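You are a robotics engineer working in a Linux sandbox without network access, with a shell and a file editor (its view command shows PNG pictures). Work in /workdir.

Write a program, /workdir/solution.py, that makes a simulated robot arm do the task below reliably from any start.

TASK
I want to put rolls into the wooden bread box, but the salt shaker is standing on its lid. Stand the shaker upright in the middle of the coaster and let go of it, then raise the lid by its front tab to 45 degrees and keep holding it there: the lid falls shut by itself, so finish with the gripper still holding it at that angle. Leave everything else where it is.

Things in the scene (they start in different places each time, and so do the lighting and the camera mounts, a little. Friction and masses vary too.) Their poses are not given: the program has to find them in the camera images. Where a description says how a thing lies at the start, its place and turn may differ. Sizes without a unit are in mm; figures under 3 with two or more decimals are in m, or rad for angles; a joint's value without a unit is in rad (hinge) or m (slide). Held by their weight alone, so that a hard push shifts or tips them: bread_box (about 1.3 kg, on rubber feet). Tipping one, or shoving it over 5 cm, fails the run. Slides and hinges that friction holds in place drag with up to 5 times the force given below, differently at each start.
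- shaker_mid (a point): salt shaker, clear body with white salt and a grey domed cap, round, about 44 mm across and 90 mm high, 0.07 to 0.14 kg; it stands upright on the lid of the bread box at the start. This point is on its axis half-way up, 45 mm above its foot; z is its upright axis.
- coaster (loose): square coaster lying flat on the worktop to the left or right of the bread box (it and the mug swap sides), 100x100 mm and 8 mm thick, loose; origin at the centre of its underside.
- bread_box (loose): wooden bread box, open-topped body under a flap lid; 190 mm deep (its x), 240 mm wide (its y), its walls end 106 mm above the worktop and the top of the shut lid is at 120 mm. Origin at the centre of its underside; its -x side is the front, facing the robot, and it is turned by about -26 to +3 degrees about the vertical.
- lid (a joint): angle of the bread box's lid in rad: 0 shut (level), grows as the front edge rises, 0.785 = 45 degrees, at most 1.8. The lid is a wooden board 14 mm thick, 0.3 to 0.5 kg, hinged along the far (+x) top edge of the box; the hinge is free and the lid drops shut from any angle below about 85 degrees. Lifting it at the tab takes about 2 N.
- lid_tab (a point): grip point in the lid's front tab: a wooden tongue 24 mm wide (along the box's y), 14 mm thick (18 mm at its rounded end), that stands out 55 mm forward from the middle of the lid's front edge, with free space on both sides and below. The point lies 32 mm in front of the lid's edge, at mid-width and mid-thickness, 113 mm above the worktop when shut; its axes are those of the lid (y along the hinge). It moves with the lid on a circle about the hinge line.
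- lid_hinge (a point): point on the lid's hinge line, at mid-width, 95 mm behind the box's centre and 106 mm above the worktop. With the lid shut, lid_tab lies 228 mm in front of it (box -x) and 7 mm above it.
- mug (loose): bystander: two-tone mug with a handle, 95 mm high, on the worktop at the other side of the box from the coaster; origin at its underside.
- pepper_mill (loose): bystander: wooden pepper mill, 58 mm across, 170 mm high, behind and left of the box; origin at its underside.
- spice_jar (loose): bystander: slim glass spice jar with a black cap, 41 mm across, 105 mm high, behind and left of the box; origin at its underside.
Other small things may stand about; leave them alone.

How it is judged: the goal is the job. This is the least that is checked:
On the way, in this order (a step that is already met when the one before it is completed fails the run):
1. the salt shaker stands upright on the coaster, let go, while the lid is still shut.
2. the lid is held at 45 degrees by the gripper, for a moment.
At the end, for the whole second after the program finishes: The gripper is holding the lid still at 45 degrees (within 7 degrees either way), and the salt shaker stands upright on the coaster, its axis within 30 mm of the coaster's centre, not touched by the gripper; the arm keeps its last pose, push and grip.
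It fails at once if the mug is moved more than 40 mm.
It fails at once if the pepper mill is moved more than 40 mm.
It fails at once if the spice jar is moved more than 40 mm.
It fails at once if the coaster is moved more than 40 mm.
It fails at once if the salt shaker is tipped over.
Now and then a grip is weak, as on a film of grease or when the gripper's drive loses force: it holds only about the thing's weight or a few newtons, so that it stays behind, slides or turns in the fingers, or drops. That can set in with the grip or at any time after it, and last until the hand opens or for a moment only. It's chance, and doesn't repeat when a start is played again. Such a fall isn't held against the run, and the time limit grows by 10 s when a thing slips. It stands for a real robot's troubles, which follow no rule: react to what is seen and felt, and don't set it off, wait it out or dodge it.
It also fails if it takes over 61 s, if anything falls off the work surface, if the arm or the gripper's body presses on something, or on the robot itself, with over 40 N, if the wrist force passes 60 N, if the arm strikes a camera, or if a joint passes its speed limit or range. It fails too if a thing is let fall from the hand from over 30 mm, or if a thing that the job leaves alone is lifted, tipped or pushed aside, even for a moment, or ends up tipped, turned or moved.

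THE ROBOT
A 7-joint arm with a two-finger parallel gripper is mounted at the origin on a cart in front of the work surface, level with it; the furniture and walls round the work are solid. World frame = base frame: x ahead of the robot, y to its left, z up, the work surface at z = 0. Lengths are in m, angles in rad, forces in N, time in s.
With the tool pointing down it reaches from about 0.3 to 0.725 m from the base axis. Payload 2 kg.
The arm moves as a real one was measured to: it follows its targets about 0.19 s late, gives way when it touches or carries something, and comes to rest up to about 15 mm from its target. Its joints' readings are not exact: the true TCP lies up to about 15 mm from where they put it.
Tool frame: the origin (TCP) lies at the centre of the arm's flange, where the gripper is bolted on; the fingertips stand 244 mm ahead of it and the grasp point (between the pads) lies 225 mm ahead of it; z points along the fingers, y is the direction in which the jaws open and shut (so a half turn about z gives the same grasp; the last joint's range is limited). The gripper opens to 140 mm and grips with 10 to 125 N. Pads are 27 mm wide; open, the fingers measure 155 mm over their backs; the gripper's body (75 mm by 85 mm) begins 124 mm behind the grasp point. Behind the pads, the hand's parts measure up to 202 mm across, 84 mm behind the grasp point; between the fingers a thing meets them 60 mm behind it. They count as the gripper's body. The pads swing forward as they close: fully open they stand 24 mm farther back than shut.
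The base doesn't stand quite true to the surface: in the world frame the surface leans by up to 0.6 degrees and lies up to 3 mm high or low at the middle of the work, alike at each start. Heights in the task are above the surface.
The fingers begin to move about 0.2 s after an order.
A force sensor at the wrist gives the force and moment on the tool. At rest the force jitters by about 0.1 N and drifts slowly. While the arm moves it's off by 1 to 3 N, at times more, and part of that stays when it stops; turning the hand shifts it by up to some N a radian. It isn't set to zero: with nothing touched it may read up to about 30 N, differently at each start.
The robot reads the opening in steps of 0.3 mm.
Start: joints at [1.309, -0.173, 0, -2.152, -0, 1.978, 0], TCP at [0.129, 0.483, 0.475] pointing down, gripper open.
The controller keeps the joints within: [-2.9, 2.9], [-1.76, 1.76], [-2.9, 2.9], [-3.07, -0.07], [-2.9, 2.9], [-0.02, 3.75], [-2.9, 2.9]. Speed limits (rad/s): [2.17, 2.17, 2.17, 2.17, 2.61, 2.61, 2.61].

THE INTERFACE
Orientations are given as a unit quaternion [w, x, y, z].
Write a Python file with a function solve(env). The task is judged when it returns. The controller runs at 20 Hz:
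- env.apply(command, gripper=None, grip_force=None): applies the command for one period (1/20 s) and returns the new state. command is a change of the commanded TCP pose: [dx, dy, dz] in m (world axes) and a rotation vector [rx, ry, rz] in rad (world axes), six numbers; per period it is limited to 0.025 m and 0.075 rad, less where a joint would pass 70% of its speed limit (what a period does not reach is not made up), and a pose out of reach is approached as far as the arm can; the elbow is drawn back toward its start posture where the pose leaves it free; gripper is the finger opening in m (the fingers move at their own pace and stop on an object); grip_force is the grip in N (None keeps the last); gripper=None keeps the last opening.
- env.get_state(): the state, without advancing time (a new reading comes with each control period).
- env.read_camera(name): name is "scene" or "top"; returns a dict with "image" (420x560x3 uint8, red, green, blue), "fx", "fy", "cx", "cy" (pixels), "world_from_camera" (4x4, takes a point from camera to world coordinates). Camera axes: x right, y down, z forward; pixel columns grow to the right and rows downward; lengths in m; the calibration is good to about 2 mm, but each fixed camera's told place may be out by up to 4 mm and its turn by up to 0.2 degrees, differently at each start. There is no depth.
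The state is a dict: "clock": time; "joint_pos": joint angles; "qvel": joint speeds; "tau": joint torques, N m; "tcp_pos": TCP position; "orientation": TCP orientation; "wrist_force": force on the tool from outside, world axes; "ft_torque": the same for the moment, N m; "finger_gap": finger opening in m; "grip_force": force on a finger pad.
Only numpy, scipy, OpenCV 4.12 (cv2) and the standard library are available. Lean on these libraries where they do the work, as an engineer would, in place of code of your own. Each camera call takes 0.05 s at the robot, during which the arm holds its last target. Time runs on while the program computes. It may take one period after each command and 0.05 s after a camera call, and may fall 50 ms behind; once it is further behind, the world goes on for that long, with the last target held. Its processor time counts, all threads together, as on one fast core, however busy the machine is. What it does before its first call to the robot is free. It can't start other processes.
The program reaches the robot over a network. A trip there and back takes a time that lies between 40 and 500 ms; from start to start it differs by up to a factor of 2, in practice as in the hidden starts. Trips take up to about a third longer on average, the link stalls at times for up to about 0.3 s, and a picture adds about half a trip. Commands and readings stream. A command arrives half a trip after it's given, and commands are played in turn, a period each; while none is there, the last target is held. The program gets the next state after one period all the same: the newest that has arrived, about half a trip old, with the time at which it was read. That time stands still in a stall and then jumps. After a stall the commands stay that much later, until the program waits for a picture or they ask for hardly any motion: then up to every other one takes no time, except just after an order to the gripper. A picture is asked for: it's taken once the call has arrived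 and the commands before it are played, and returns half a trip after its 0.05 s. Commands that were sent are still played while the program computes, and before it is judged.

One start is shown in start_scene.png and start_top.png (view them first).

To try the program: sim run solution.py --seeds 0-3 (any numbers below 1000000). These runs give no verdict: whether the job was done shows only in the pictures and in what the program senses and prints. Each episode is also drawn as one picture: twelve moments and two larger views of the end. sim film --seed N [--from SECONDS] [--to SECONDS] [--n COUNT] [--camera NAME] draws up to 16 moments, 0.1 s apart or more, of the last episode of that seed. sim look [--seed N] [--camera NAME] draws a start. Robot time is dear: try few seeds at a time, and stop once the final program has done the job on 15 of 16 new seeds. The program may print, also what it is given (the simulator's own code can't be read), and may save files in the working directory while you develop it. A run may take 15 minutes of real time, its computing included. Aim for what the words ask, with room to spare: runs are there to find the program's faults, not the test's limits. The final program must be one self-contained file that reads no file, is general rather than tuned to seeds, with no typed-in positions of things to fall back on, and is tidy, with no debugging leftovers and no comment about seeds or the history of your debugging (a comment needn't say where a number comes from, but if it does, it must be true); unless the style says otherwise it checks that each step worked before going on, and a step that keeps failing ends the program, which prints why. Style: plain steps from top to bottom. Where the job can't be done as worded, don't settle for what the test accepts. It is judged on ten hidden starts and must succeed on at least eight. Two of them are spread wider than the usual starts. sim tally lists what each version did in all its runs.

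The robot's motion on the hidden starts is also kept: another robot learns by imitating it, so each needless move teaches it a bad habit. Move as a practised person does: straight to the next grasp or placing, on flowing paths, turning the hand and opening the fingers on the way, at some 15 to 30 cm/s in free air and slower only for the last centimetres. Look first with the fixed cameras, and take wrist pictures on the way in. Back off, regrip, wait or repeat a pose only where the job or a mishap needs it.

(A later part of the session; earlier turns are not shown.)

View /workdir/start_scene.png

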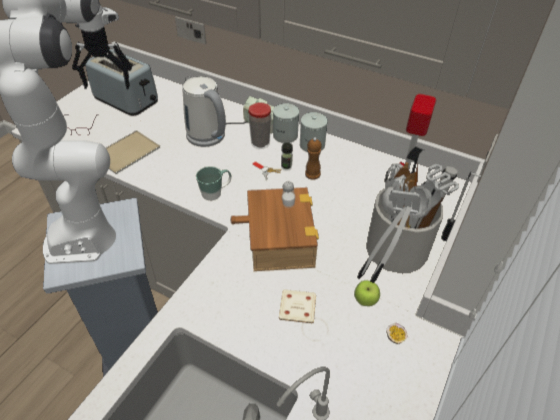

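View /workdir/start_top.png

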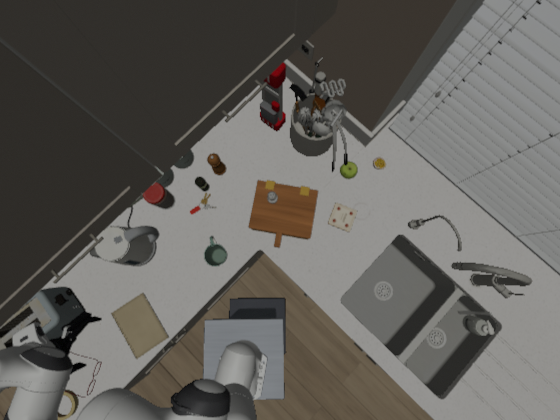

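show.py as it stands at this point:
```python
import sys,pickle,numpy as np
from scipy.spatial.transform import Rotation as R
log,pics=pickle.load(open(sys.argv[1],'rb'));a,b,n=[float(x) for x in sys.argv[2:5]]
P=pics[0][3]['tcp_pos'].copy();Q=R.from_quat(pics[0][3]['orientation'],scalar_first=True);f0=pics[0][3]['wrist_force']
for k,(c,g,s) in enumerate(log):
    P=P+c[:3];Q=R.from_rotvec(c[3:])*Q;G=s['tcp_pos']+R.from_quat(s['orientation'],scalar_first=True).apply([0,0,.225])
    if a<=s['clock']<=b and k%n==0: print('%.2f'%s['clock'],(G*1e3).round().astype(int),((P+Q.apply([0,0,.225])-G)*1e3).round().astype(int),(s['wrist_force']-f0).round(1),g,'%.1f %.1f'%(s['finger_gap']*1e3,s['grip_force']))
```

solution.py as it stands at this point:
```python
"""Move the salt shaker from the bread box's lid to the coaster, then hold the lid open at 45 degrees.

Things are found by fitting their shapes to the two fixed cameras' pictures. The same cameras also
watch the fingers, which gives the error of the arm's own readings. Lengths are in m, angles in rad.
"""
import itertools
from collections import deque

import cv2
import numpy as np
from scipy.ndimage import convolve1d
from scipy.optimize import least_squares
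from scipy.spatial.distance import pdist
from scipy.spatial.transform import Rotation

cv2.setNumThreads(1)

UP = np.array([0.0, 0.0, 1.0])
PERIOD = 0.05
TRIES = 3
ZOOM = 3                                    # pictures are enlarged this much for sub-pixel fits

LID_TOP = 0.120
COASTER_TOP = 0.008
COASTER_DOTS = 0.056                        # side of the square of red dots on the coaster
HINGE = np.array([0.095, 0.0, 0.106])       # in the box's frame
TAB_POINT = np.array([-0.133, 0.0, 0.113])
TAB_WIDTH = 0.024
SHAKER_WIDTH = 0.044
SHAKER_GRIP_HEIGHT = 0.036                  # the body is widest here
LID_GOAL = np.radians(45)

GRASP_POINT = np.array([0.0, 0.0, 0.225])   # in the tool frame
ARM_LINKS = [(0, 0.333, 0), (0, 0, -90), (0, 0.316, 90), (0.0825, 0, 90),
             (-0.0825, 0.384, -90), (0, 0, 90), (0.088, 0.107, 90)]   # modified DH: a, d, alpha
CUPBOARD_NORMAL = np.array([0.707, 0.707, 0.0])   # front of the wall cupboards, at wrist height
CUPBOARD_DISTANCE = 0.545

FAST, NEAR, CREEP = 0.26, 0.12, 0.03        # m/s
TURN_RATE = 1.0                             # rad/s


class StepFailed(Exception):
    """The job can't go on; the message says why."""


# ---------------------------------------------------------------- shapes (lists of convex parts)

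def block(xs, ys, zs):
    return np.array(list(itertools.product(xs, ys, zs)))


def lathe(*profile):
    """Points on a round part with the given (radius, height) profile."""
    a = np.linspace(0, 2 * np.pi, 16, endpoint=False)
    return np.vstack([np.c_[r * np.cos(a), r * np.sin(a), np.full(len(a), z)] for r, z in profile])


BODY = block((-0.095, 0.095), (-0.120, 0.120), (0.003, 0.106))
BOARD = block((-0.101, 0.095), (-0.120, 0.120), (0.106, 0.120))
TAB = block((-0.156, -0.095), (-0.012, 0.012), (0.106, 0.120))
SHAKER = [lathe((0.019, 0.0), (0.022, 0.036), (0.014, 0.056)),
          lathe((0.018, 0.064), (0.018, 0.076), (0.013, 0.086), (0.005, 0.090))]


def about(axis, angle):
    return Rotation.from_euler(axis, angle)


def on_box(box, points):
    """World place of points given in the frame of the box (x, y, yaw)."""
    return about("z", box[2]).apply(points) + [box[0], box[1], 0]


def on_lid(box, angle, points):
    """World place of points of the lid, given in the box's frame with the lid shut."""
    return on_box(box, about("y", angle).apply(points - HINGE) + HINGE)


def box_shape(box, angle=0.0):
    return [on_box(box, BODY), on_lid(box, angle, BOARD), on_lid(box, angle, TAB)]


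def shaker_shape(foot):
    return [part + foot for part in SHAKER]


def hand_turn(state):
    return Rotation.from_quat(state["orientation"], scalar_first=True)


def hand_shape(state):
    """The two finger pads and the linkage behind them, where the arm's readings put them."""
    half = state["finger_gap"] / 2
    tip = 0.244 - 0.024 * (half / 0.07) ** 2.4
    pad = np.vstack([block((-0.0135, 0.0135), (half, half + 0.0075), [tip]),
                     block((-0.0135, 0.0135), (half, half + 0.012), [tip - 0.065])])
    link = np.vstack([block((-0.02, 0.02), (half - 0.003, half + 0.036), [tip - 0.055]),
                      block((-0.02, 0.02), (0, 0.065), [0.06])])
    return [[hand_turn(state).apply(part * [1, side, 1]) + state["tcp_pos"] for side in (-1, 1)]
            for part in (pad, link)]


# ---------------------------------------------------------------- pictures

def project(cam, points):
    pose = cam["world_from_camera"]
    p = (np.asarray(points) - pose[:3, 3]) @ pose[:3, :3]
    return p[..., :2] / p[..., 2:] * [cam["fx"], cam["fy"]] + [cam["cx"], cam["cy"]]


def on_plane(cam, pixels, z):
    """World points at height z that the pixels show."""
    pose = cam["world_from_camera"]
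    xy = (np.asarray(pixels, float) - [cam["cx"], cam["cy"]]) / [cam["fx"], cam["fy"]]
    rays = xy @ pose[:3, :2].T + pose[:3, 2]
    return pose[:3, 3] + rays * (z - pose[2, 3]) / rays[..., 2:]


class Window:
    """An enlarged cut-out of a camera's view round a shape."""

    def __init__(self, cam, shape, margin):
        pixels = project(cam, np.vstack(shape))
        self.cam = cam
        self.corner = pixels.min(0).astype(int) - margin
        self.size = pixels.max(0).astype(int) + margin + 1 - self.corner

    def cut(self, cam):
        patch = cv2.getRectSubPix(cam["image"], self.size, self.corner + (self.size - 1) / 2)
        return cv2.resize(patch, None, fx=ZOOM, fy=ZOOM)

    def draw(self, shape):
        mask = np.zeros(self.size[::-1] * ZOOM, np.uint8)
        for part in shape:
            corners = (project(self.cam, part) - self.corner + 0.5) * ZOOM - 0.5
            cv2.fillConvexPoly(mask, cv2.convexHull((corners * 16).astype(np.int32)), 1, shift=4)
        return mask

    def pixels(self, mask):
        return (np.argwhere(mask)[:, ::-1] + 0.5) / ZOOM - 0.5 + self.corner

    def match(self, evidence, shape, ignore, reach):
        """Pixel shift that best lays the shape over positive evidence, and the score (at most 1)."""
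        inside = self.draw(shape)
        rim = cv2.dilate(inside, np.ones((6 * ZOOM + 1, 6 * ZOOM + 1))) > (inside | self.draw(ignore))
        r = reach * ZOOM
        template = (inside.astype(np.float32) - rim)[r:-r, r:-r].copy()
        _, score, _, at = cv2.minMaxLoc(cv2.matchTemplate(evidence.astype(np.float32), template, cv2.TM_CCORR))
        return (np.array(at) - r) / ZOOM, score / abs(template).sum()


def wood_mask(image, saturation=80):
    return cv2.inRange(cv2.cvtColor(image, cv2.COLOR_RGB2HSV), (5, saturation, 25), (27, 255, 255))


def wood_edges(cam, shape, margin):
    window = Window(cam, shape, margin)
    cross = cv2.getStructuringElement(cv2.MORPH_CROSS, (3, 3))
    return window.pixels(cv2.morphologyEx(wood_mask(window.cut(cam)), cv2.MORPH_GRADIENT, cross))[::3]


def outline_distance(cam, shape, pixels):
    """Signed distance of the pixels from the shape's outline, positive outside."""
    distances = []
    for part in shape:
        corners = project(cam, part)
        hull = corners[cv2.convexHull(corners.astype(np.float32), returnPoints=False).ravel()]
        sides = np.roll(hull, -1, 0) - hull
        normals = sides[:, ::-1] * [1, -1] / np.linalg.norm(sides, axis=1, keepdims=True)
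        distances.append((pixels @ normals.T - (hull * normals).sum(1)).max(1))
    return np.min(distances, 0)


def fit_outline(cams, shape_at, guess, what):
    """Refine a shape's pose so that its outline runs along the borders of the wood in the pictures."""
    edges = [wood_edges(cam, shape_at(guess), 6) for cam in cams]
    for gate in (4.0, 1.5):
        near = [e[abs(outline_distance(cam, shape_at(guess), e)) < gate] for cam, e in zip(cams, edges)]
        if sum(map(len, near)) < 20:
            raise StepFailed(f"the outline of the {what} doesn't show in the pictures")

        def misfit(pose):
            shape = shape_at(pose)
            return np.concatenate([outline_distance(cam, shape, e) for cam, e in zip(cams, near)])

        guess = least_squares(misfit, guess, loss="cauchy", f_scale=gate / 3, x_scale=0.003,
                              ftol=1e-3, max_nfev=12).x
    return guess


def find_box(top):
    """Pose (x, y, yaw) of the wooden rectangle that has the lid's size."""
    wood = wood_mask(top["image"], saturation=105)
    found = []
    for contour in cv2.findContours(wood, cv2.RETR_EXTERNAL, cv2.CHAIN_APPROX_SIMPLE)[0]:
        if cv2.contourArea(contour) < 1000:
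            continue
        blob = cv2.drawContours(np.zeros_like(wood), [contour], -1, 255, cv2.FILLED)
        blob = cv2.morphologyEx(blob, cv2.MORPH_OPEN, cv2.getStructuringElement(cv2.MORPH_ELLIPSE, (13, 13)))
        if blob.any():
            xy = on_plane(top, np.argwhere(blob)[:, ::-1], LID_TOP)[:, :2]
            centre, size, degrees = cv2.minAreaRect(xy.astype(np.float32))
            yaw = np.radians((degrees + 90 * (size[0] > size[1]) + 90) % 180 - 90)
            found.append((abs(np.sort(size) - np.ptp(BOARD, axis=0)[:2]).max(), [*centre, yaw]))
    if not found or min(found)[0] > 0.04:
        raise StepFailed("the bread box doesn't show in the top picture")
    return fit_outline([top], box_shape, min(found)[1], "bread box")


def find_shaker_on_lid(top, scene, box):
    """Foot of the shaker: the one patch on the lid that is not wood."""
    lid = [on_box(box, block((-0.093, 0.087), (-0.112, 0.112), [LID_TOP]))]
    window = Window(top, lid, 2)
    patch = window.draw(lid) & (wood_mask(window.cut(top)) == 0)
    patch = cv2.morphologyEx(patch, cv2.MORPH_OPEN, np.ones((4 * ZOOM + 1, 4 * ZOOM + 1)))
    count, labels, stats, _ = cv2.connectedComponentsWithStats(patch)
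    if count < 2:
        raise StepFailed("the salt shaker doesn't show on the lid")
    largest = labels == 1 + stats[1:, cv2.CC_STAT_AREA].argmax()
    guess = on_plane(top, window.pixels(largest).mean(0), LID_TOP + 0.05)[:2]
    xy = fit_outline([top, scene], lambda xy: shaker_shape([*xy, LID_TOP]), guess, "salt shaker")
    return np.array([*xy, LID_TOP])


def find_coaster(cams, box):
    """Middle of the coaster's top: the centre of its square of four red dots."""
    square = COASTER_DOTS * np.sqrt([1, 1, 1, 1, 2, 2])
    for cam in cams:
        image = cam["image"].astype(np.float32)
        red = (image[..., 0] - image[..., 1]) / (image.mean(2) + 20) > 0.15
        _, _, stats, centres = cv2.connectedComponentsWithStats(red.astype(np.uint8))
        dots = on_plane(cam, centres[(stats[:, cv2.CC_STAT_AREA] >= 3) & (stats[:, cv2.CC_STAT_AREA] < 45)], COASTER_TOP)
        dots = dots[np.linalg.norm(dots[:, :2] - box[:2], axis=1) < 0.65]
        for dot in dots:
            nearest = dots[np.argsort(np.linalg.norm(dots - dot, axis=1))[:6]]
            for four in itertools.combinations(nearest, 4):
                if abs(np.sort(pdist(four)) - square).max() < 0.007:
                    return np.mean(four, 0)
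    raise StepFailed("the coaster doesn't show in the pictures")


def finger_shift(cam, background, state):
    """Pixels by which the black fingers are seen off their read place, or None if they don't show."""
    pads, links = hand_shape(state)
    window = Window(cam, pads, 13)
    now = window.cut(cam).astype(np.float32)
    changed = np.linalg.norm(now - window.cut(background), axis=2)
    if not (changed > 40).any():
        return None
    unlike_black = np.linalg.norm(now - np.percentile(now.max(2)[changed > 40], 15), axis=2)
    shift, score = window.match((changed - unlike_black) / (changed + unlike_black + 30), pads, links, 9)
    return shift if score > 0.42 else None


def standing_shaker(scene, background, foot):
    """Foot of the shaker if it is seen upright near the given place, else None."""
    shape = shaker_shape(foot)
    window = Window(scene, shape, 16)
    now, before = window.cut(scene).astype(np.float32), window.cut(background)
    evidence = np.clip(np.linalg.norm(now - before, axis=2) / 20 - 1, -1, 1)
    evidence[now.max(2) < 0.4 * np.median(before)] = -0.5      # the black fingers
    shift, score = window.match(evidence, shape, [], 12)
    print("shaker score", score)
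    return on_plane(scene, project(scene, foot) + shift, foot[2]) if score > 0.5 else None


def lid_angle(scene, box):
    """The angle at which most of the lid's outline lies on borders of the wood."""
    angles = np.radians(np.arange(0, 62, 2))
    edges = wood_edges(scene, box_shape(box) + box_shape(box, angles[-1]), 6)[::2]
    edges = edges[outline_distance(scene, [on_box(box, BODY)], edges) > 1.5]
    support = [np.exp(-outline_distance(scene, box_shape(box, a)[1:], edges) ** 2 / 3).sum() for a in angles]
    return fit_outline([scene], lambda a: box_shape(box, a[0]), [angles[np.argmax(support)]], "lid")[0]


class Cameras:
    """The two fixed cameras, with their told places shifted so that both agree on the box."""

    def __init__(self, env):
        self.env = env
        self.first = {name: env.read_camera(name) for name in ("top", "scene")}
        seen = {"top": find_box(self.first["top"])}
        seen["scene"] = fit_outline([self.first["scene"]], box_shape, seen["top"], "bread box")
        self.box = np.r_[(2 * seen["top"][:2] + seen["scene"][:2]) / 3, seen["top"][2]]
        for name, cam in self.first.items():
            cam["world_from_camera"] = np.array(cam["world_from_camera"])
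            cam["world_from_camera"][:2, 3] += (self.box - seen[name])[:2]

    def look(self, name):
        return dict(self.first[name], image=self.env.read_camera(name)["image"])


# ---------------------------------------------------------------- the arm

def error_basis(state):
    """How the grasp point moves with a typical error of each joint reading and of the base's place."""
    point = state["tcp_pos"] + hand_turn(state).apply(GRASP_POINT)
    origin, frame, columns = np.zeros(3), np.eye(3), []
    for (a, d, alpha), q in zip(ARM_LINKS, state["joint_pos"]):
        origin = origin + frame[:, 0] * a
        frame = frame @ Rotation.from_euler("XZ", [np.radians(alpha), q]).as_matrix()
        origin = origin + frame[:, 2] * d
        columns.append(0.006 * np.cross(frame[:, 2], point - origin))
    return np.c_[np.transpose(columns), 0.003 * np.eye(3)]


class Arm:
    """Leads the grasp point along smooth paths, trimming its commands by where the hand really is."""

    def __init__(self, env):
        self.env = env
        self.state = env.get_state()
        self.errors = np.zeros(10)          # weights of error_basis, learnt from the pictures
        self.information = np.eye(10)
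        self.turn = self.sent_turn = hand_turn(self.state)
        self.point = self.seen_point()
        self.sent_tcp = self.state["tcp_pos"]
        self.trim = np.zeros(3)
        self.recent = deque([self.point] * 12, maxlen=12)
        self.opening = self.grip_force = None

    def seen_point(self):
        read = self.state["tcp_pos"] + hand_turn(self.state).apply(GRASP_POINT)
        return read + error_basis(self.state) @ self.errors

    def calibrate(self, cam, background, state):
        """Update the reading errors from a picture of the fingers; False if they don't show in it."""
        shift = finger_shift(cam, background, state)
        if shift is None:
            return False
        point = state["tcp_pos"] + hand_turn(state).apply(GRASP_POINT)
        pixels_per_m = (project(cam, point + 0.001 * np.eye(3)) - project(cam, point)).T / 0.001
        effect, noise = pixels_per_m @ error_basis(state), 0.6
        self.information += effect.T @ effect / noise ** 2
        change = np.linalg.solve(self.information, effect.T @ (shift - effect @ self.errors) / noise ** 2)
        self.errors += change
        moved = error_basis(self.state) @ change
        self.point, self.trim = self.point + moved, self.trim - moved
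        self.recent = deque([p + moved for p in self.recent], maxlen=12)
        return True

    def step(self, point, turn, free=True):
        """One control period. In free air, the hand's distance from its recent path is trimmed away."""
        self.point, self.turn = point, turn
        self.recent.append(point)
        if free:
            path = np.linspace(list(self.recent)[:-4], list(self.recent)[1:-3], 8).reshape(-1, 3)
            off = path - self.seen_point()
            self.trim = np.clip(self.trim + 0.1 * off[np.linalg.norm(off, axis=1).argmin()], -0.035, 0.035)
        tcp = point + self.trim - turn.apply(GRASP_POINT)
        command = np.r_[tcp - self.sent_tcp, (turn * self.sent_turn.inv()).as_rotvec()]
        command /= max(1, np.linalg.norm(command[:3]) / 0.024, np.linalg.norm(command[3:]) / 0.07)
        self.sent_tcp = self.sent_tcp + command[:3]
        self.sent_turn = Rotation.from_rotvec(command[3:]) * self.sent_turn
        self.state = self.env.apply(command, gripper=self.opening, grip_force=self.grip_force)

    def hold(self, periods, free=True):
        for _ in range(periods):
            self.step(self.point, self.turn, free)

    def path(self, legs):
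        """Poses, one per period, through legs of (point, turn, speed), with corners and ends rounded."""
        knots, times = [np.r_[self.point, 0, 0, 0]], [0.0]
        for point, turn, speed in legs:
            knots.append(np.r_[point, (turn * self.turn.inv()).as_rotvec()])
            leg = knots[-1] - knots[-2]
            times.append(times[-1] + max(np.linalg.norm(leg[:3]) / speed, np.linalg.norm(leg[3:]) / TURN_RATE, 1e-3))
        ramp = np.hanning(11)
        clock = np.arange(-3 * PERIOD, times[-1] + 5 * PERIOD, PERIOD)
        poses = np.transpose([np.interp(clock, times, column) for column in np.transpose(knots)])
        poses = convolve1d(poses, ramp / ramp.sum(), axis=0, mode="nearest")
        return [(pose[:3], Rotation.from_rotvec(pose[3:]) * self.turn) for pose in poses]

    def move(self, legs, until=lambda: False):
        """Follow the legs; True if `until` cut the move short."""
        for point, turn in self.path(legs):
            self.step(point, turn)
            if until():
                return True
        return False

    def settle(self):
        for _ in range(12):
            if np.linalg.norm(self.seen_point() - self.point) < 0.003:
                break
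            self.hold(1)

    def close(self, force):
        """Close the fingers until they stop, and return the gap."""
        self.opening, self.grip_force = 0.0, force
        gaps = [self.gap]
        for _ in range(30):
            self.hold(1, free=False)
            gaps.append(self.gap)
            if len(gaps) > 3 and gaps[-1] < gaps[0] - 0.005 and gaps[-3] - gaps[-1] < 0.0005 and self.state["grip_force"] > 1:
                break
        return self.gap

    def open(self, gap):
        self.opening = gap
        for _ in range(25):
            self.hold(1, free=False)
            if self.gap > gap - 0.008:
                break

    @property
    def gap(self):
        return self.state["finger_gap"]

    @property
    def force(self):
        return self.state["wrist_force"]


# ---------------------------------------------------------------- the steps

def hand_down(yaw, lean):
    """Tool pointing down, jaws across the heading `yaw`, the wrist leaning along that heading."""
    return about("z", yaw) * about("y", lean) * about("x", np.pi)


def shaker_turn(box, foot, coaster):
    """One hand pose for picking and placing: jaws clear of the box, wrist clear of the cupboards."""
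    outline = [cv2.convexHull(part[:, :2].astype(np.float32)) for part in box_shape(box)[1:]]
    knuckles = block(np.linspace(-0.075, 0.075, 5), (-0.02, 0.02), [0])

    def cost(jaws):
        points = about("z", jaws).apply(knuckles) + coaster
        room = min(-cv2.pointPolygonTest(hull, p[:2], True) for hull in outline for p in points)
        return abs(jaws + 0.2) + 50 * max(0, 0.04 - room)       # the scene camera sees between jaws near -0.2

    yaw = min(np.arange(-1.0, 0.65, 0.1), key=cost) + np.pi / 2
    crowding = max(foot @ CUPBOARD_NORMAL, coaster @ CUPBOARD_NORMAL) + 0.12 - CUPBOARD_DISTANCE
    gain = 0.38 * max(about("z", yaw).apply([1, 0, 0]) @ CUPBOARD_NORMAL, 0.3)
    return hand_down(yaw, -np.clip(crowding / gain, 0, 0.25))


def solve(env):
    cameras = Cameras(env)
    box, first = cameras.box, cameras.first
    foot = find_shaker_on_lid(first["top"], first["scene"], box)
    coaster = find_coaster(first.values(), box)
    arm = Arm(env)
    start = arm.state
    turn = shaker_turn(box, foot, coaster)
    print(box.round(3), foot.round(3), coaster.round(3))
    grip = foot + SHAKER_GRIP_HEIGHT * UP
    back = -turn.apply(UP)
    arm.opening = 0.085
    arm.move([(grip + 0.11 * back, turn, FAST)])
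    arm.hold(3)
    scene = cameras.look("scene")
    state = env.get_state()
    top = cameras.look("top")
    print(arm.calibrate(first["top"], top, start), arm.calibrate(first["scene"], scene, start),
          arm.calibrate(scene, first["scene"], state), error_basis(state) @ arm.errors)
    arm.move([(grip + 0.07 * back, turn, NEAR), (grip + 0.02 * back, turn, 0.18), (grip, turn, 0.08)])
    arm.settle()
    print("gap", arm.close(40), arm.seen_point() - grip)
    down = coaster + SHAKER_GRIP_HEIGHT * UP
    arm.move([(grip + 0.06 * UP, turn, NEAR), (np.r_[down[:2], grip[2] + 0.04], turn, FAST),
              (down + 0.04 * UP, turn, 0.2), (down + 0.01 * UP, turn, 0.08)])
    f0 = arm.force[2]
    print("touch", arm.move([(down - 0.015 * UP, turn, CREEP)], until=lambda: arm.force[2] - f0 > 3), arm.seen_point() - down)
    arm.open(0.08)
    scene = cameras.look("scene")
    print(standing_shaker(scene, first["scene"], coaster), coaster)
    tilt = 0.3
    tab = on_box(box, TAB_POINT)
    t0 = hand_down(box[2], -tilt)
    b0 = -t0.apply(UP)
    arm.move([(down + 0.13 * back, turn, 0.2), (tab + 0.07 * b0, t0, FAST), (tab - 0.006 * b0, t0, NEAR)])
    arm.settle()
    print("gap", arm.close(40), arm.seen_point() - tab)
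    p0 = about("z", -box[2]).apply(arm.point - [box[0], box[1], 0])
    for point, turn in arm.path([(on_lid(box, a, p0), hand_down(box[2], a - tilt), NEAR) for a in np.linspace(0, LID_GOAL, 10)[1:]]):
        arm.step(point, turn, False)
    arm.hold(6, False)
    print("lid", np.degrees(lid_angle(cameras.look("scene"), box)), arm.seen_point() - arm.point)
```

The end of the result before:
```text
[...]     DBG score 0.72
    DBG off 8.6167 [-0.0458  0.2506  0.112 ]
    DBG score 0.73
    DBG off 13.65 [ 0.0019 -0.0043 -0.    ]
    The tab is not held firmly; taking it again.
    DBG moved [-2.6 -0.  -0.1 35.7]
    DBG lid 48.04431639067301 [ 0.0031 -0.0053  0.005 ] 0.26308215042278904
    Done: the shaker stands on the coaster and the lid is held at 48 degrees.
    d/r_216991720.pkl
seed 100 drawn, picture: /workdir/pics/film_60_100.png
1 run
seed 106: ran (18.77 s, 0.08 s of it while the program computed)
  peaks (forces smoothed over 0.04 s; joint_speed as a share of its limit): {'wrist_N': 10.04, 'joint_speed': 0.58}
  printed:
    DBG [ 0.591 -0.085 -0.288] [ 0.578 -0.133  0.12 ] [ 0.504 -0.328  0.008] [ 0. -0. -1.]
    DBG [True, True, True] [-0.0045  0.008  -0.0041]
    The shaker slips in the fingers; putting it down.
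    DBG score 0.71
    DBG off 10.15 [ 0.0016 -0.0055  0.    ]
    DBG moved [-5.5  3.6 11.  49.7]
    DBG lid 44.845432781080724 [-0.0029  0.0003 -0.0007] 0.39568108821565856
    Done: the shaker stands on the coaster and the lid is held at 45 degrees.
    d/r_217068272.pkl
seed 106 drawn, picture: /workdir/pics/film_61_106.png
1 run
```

```bash
cd /workdir; python3 show.py d/r_216991720.pkl 5.5 9.5 3; echo; python3 show.py d/r_216991720.pkl 15 28 3; python3 -c "
import pickle,numpy as np,glob
for f in sorted(glob.glob('d/r_*'))[-6:]:
  log,p=pickle.load(open(f,'rb'));v=np.array([s['qvel'] for c,g,s in log])/[2.17,2.17,2.17,2.17,2.61,2.61,2.61];q=np.array([s['joint_pos'] for c,g,s in log])
  k,j=np.unravel_index(abs(v).argmax(),v.shape);print(f,log[k][2]['clock'],j,v[k].round(2),q.min(0).round(2),q.max(0).round(2))"
```

View /workdir/pics/film_60_100.png

```text
5.57 [490 -86 161] [ 3  2 -3] [-0.4  0.2 -0.1] 0.044 38.9 37.8
5.72 [490 -86 161] [3 2 4] [-0.4  0.2 -0.3] 0.044 41.1 4.9
5.87 [490 -86 162] [ 3  3 20] [-0.4  0.2 -0. ] 0.044 43.9 0.0
6.02 [494 -87 166] [-1  3 33] [0.6 0.1 0.1] 0.044 43.9 0.3
6.17 [497 -87 180] [-4 -6 33] [-0.4 -0.1  0. ] 0.044 43.9 0.3
6.32 [498 -89 198] [ -3 -32  18] [-0.3  2.2  2.6] 0.044 43.9 0.1
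6.47 [ 499 -105  211] [ -7 -12   6] [0.9 1.2 0.5] 0.044 43.9 0.1
6.62 [ 497 -123  214] [-9 25  3] [-0.6 -2.3  0.9] 0.044 43.9 0.0
6.77 [ 496 -118  214] [-11  34  -2] [-0.8 -1.4 -0.2] 0.044 43.9 0.0
6.92 [497 -98 212] [-12  16  -9] [-0.8  1.8  0.2] 0.044 43.9 0.0
7.07 [492 -86 206] [ -9   4 -13] [ 0.9  0.1 -0.5] 0.044 43.9 0.0
7.22 [488 -85 199] [ -4   2 -16] [0.6 0.4 0.7] 0.044 43.9 0.2
7.37 [485 -86 191] [ -1   3 -18] [ 1.  -0.3  0.4] 0.044 43.9 0.3
7.52 [484 -86 182] [  2   4 -17] [ 1.2 -0.2  1.3] 0.044 43.9 0.3
7.67 [485 -86 174] [  3   3 -13] [-0.  -0.4  0.4] 0.044 43.9 0.2
7.82 [485 -85 167] [  5   3 -11] [-0.2 -0.1  0.3] 0.044 43.9 0.0
7.97 [486 -85 162] [ 5  2 -9] [0.3 0.3 0.2] 0.044 43.9 0.0
8.12 [487 -86 157] [ 5  2 -7] [-0.6  0.2  0.2] 0.044 43.9 0.2
8.27 [488 -86 154] [5 2 2] [0.1 0.5 0.7] 0.075 43.9 0.2
8.42 [488 -86 153] [5 2 4] [-0.1  0.5  0. ] 0.075 43.9 0.1
8.57 [489 -86 154] [4 2 3] [0.  0.  0.4] 0.075 66.4 0.0
8.85 [489 -86 154] [4 2 3] [ 0.2  0.2 -0.2] 0.075 74.9 0.0
9.00 [489 -86 154] [ 3 -2  4] [0.3 0.1 0.1] 0.075 74.9 0.0
9.15 [489 -88 154] [ 1 -8  6] [-0.8  0.4 -0.1] 0.075 74.9 0.0
9.30 [489 -93 155] [ 0 -5  6] [ 0.3 -0.5 -0.7] 0.075 74.9 0.0
9.45 [ 489 -100  156] [0 2 6] [-0.  -0.1  0.8] 0.0 74.9 0.0

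15.13 [ 516 -315  179] [-28  59   1] [-0.7 -2.1  0.3] 0.075 74.9 0.0
15.28 [ 505 -283  177] [-28  59   3] [ 0.7 -1.3 -0.9] 0.075 74.9 0.0
15.43 [ 495 -251  176] [-28  57   5] [-0.4  0.8 -0.1] 0.075 74.9 0.0
15.58 [ 484 -218  177] [-27  55   6] [ 0.1  0.9 -0.2] 0.075 74.9 0.0
15.73 [ 474 -186  179] [-26  54   5] [-0.7  0.2  1.3] 0.075 74.9 0.0
15.88 [ 463 -153  180] [-26  52   4] [-1.   1.9 -0. ] 0.075 74.9 0.0
16.03 [ 453 -120  181] [-26  50   4] [-0.  -0.  -0.2] 0.075 74.9 0.0
16.18 [442 -87 182] [-25  48   4] [-0.6  0.2 -0.2] 0.075 74.9 0.0
16.33 [431 -54 183] [-23  45   3] [-1.2  1.9  1. ] 0.075 74.9 0.0
16.48 [421 -22 184] [-16  30  -5] [-2.2  2.3  0.8] 0.075 74.9 0.0
16.63 [411   3 182] [ -3   7 -19] [-0.7  3.3  0.8] 0.075 74.9 0.0
16.78 [408  11 175] [  6  -3 -29] [-1.8  2.4 -0.5] 0.075 74.9 0.0
16.93 [410   9 161] [ 10   0 -32] [-2.1  2.7  1.4] 0.075 74.9 0.0
17.08 [414   8 145] [ 10   1 -26] [-2.4  1.2  0.5] 0.075 74.9 0.0
17.23 [419   8 129] [  8   1 -13] [ 0.1  1.8 -1.1] 0.075 74.9 0.0
17.38 [420   9 118] [ 9  1 -1] [-1.7  0.2 -0.4] 0.075 74.9 0.0
17.53 [422  10 115] [9 0 2] [-1.4  0.9 -0.2] 0.075 74.9 0.0
17.68 [424  11 116] [ 9 -1  1] [-1.3  0.6  0.8] 0.0 74.9 0.0
17.83 [427  11 117] [ 7 -1 -1] [-1.1  1.4  0.8] 0.0 74.9 0.0
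17.98 [428   9 117] [ 6  0 -2] [-1.9  1.5  0.5] 0.0 52.8 0.0
18.13 [430   8 117] [ 5  2 -2] [-5.3  2.6  3.1] 0.0 22.4 40.2
18.28 [430   8 117] [ 4  2 -2] [-4.5  1.7  2.7] 0.0 22.4 40.2
18.43 [430   8 117] [2 2 1] [-3.   1.3  1.7] 0.0 22.4 40.0
18.58 [430   8 117] [ 3  1 14] [-3.1  1.2 -0.1] 0.0 22.4 39.8
18.73 [430   7 121] [ 5  1 27] [-0.9  0.  -1.3] 0.0 22.4 39.8
18.88 [431   6 137] [ 8  0 29] [ 1.3  0.1 -3.5] 0.0 22.4 39.6
19.03 [432   4 155] [12 -1 28] [ 1.  -0.3 -3.6] 0.0 22.4 39.4
19.18 [436   2 171] [16 -2 28] [ 1.4  1.5 -4.5] 0.04 22.4 39.5
19.33 [441  -1 187] [21 -3 27] [-0.2 -0.6 -3.2] 0.04 22.4 39.6
19.48 [448  -4 205] [23 -4 25] [-1.6  0.5  0.7] 0.04 39.8 0.0
19.63 [456  -6 225] [24 -6 20] [-1.3  2.5 -1.5] 0.0 40.1 0.0
19.78 [464 -10 241] [26 -6 18] [-2.1  1.6  2.2] 0.0 30.0 0.0
19.93 [473 -14 254] [23 -4 12] [-0.6  0.5  1.6] 0.075 0.3 0.0
20.08 [484 -19 264] [12  1  2] [-0.7  1.5  2.4] 0.075 0.0 0.0
20.23 [494 -22 262] [2 3 4] [-0.8  0.6  0.1] 0.075 22.4 0.0
20.38 [497 -21 259] [-1  2  7] [-1.1  1.1  0.3] 0.075 59.7 0.0
20.53 [497 -20 260] [-2  2  6] [-1.9  1.7  1. ] 0.075 74.9 0.0
20.68 [498 -20 261] [-10   4   2] [-1.5  1.4  1.2] 0.075 74.9 0.0
20.83 [497 -19 261] [-24   9  -9] [-0.2  0.5  1. ] 0.075 74.9 0.0
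20.98 [499 -16 254] [-45  11 -17] [-0.9  0.8 -0.5] 0.075 74.9 0.0
21.13 [498  -8 246] [-63   9 -22] [ 0.2  0.5 -1.1] 0.075 74.9 0.0
21.28 [497   1 250] [-82   3 -39] [-0.1  0.4 -0.2] 0.075 74.9 0.0
21.43 [492   9 260] [-95  -5 -62] [-0.5  2.7  0.5] 0.075 74.9 0.0
21.58 [474  16 259] [-91 -15 -74] [-1.5  2.8  5.7] 0.075 74.9 0.0
21.73 [426  13 218] [-49 -16 -42] [-2.6  1.9  0.5] 0.075 74.9 0.0
22.01 [383  -3 169] [-2  1  5] [-2.3  0.8 -0.5] 0.075 74.9 0.0
22.16 [385  -3 170] [4 5 1] [-1.5  1.6 -0.4] 0.075 74.9 0.0
22.31 [389  -3 172] [ 10   7 -14] [-1.3  1.1  0.2] 0.075 74.9 0.0
22.46 [396  -2 168] [ 13   9 -28] [-1.6  1.3  0.7] 0.075 74.9 0.0
22.61 [405   0 156] [ 12   9 -33] [-1.1  2.4  1.7] 0.075 74.9 0.0
22.76 [414   2 137] [  8   8 -27] [-2.   0.2  0.6] 0.075 74.9 0.0
22.91 [420   5 120] [  4   7 -13] [-2.1  2.9 -0.4] 0.075 74.9 0.0
23.06 [424   7 109] [ 1  5 -2] [-1.7  1.7 -1. ] 0.0 74.9 0.0
23.21 [426   7 106] [-1  4  2] [-1.8  1.6 -0.5] 0.0 74.9 0.0
23.36 [428   8 107] [-3  4  2] [-1.2  1.1 -0.2] 0.0 52.8 0.0
23.51 [429   9 107] [-4  3  1] [-5.4  0.1  1.8] 0.0 22.8 40.3
23.66 [429   8 108] [-5  3  1] [-5.   1.2  0.8] 0.0 22.8 40.3
23.81 [429   8 108] [-7  2  6] [-4.5  1.1  0.3] 0.0 22.8 40.2
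23.96 [429   8 108] [-7  2 20] [-0.6  1.8 -2.8] 0.0 22.8 40.0
24.11 [429   8 114] [-4  2 31] [ 3.2  3.9 -4.8] 0.0 22.8 39.8
24.26 [428   6 131] [ 3  2 31] [ 1.7  1.8 -4.1] 0.0 22.8 39.9
24.41 [430   4 151] [ 8  2 29] [ 2.8  1.7 -6. ] 0.0 22.8 39.7
24.56 [434   1 169] [12  2 27] [ 0.1  1.7 -5.9] 0.0 22.8 39.7
24.71 [439  -2 186] [16  1 26] [ 1.1  0.  -5.1] 0.0 22.8 39.7
24.86 [445  -5 202] [20  0 24] [-0.6  0.3 -5.6] 0.0 22.8 39.8
25.01 [452  -9 218] [24 -1 22] [-1.1  1.3 -3.8] 0.0 22.8 39.8
25.16 [461 -13 234] [26 -2 19] [-1.5  1.  -3.1] 0.0 22.8 39.8
25.31 [471 -18 249] [24 -2 13] [-1.8  0.1 -4.7] 0.0 22.8 39.8
25.46 [481 -22 261] [17  0  2] [-2.8  0.9 -2.6] 0.0 22.8 39.8
25.61 [488 -25 268] [10  2 -4] [-4.9  3.3  2.2] 0.0 22.8 40.0
25.76 [491 -26 271] [ 4  4 -6] [-5.6  1.7  0.4] 0.0 22.8 40.0
26.04 [491 -27 272] [ 1  4 -6] [-5.2  1.3 -1.3] 0.0 22.8 39.9
d/r_216528772.pkl 16.0417 3 [ 0.    0.32 -0.05  0.54  0.03 -0.37 -0.04] [-0.64 -0.55 -0.57 -2.85 -0.46  1.48 -1.55] [ 1.31  0.33  0.55 -1.47  0.15  2.97  0.89]
d/r_216529102.pkl 15.5917 3 [ 0.04  0.33  0.01  0.55 -0.05 -0.38  0.05] [-0.42 -0.81 -0.88 -2.88 -0.27  1.45 -1.96] [ 1.31  0.32  0.11 -1.45  0.46  2.97  0.  ]
d/r_216533248.pkl 15.65 3 [ 0.06  0.32  0.02  0.5  -0.06 -0.35  0.05] [-0.25 -0.64 -0.67 -2.81 -0.21  1.38 -1.71] [ 1.31  0.3   0.23 -1.5   0.24  2.76  0.  ]
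d/r_216540858.pkl 15.9417 3 [-0.08  0.29 -0.03  0.45  0.08 -0.32 -0.07] [-0.25 -0.63 -0.66 -2.77 -0.27  1.42 -1.65] [ 1.31  0.23  0.36 -1.6   0.19  2.65  1.03]
d/r_216991720.pkl 21.6833 3 [ 0.06 -0.39  0.02 -0.71 -0.02  0.23  0.05] [-0.52 -0.66 -0.62 -2.85 -0.26  1.17 -1.98] [ 1.31  0.47  0.49 -1.32  0.23  2.66  0.48]
d/r_217068272.pkl 16.7167 3 [ 0.07  0.37 -0.05  0.58 -0.03 -0.39  0.03] [-0.51 -0.6  -0.63 -2.88 -0.22  1.34 -1.99] [ 1.31  0.39  0.49 -1.37  0.31  2.91  0.17]
```

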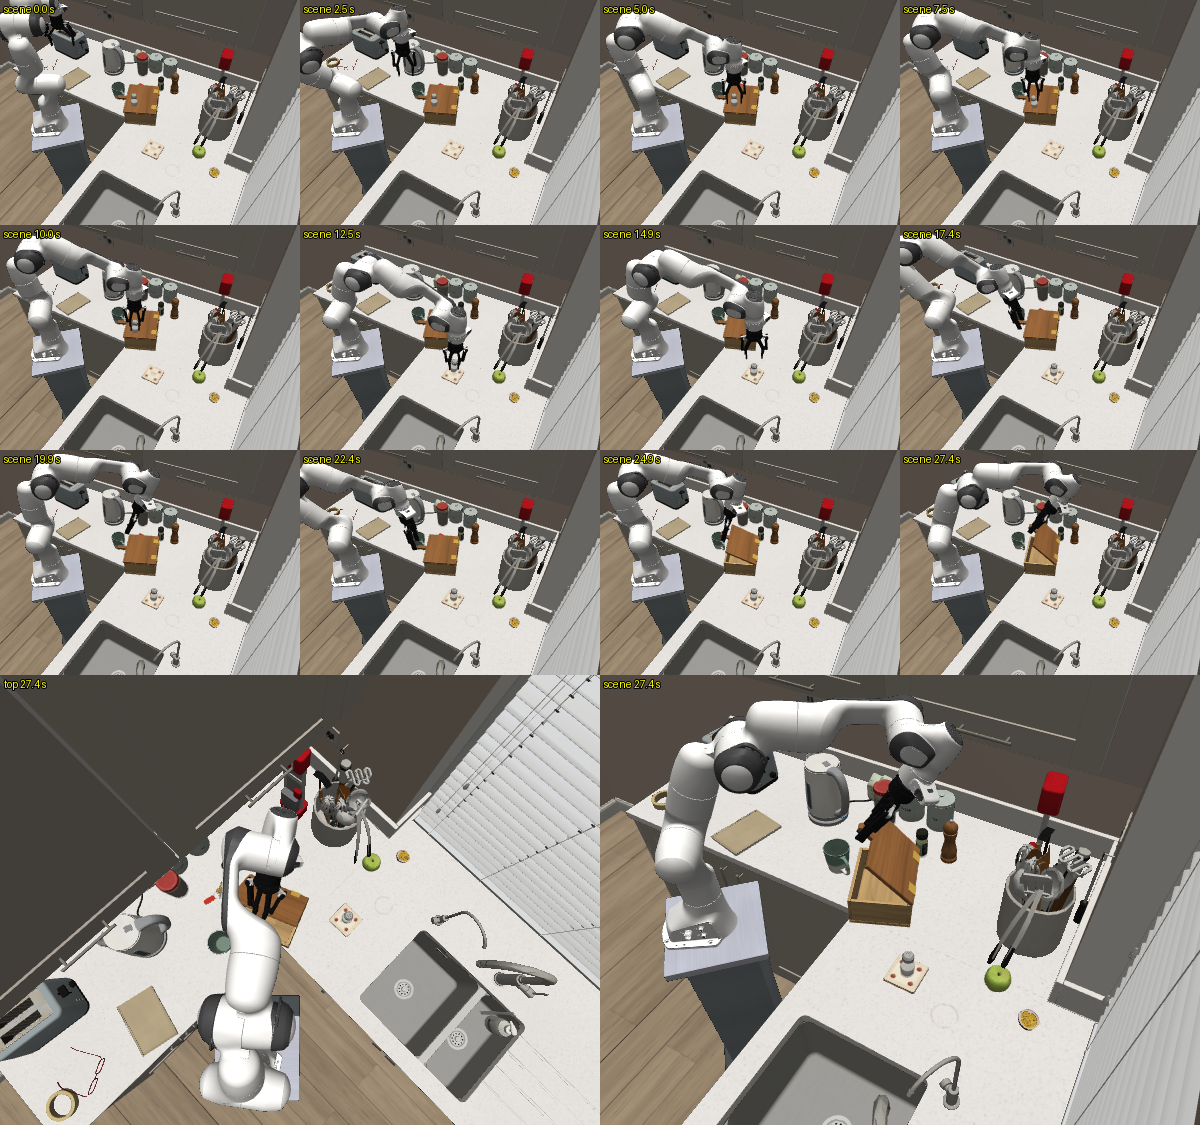

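```bash
cd /workdir; python3 - <<'E'
import re
s=open('work.py').read()
def rep(a,b):
    global s
    assert s.count(a)==1,a
    s=s.replace(a,b)
s=re.sub(r' *print\("DBG.*\n','',s)
rep('''    fit = fit_outline([scene], lambda pose: box_shape(pose[:3], pose[3]), guess, "open lid")
    return fit[3]
''','''    return fit_outline([scene], lambda pose: box_shape(pose[:3], pose[3]), guess, "open lid")[3]
''')
rep('''TURN_RATE = 1.0                             # rad/s
''','''TURN_RATE = 1.0                             # rad/s
WRIST_SPEED = 0.29                          # m/s; keeps the elbow under its speed limit while the hand tilts
''')
rep('''ARM_LINKS = [''','''WRIST = np.array([0.0, 0.0, -0.33])         # from the grasp point
ARM_LINKS = [''')
rep('''            knots.append(np.r_[point, (turn * self.turn.inv()).as_rotvec()])
            leg = knots[-1] - knots[-2]
            times.append(times[-1] + max(np.linalg.norm(leg[:3]) / speed, np.linalg.norm(leg[3:]) / TURN_RATE, 1e-3))
''','''            knots.append(np.r_[point, (turn * self.turn.inv()).as_rotvec()])
            wrists.append(point + turn.apply(WRIST))
            leg = knots[-1] - knots[-2]
            times.append(times[-1] + max(np.linalg.norm(leg[:3]) / speed, np.linalg.norm(leg[3:]) / TURN_RATE,
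                                         np.linalg.norm(wrists[-1] - wrists[-2]) / WRIST_SPEED, 1e-3))
''')
rep('''        knots, times = [np.r_[self.point, 0, 0, 0]], [0.0]
''','''        knots, wrists, times = [np.r_[self.point, 0, 0, 0]], [self.point + self.turn.apply(WRIST)], [0.0]
''')
rep('''        moved = error_basis(self.state) @ change
        self.point, self.trim = self.point + moved, self.trim - moved
        self.recent = deque([p + moved for p in self.recent], maxlen=12)
        return True
''','''        self.rebase(error_basis(self.state) @ change)
        return True

    def rebase(self, offset):
        """Shift the path's points by the offset while the command stays the same."""
        self.point, self.trim = self.point + offset, self.trim - offset
        self.recent = deque([p + offset for p in self.recent], maxlen=self.recent.maxlen)
''')
rep('''        self.trim = np.zeros(3)
''','''        self.trim, self.turn_trim = np.zeros(3), Rotation.identity()
        self.unturned = 0                   # periods since the hand was last told to turn
''')
rep('''        self.point, self.turn = point, turn
        self.recent.append(point)
        if free:
            self.trim = np.clip(self.trim + 0.1 * self.off_path(), -0.035, 0.035)
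        tcp = point + self.trim - turn.apply(GRASP_POINT)
        command = np.r_[tcp - self.sent_tcp, (turn * self.sent_turn.inv()).as_rotvec()]
''','''        self.unturned = self.unturned + 1 if (turn * self.turn.inv()).magnitude() < 0.003 else 0
        self.point, self.turn = point, turn
        self.recent.append(point)
        if free:
            self.trim = np.clip(self.trim + 0.1 * self.off_path(), -0.035, 0.035)
        if free and self.unturned > 5:
            self.turn_trim = (turn * hand_turn(self.state).inv()) ** 0.05 * self.turn_trim
        aim = self.turn_trim * turn
        tcp = point + self.trim - aim.apply(GRASP_POINT)
        command = np.r_[tcp - self.sent_tcp, (aim * self.sent_turn.inv()).as_rotvec()]
''')
rep('''    legs = [(np.r_[foot[:2], height + 0.01], arm.turn, NEAR), (np.r_[coaster[:2], height], arm.turn, FAST)]
''','''    legs = [(foot + (SHAKER_GRIP_HEIGHT + 0.03) * UP, arm.turn, 0.07),      # a weak grip shows before the hand moves aside
            (np.r_[foot[:2], height + 0.015], arm.turn, 0.14), (np.r_[coaster[:2], height], arm.turn, FAST)]
''')
rep('held - 0.002','held - 0.0015')
rep('''    poses = arm.path([(hinge''','''    arm.rebase(arm.seen_point() - arm.point)
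    poses = arm.path([(hinge''')
open('solution.py','w').write(s)
E
cat > probe.py <<'E'

def _wrap(name,fmt):
    f=globals()[name]
    def g(*a):
        r=f(*a); print('DBG',name,fmt(a,r)); return r
    globals()[name]=g
_wrap('lid_angle',lambda a,r:np.degrees(r).round(1))
_wrap('standing_shaker',lambda a,r:None if r is None else ((r-a[3])*1e3).round(1))
E
mk(){ (cat solution.py harness.py probe.py fault.py; echo "FAULTS=$2") > $1; }
mk f1.py "{1:'behind',3:'liddrop'}"; mk f2.py "{2:'late'}";  mk f3.py "{1:'drop'}"
sim run f1.py --seeds 100; sim run f2.py --seeds 111; sim run f3.py --seeds 107
```

```text
seed 100: ran (28.07 s)
  peaks (forces smoothed over 0.04 s; joint_speed as a share of its limit): {'wrist_N': 9.17, 'joint_speed': 0.56}
  printed:
    The shaker slips in the fingers; putting it down.
    DBG standing_shaker [-1.8 -7.2  0. ]
    DBG standing_shaker [ 0.6 -5.2  0. ]
    The tab is not held firmly; taking it again.
    DBG lid_angle 45.4
    Done: the shaker stands on the coaster and the lid is held at 45 degrees.
    d/r_217229171.pkl
seed 100 drawn, picture: /workdir/pics/film_62_100.png
1 run
seed 111: ran (27.1 s, 0.06 s of it while the program computed)
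  peaks (forces smoothed over 0.04 s; joint_speed as a share of its limit): {'wrist_N': 7.14, 'joint_speed': 0.58}
  printed:
    DBG standing_shaker [2.9 0.2 0. ]
    DBG lid_angle 44.4
    The tab is not held firmly; taking it again.
    DBG lid_angle 44.3
    Done: the shaker stands on the coaster and the lid is held at 44 degrees.
    d/r_217294521.pkl
seed 111 drawn, picture: /workdir/pics/film_63_111.png
1 run
seed 107: ran (18.34 s)
  peaks (forces smoothed over 0.04 s; joint_speed as a share of its limit): {'wrist_N': 8.11, 'joint_speed': 0.57}
  printed:
    The shaker slips in the fingers; putting it down.
    DBG standing_shaker [4.1 0.8 0. ]
    DBG lid_angle 45.2
    Done: the shaker stands on the coaster and the lid is held at 45 degrees.
    d/r_217364822.pkl
seed 107 drawn, picture: /workdir/pics/film_64_107.png
1 run
```

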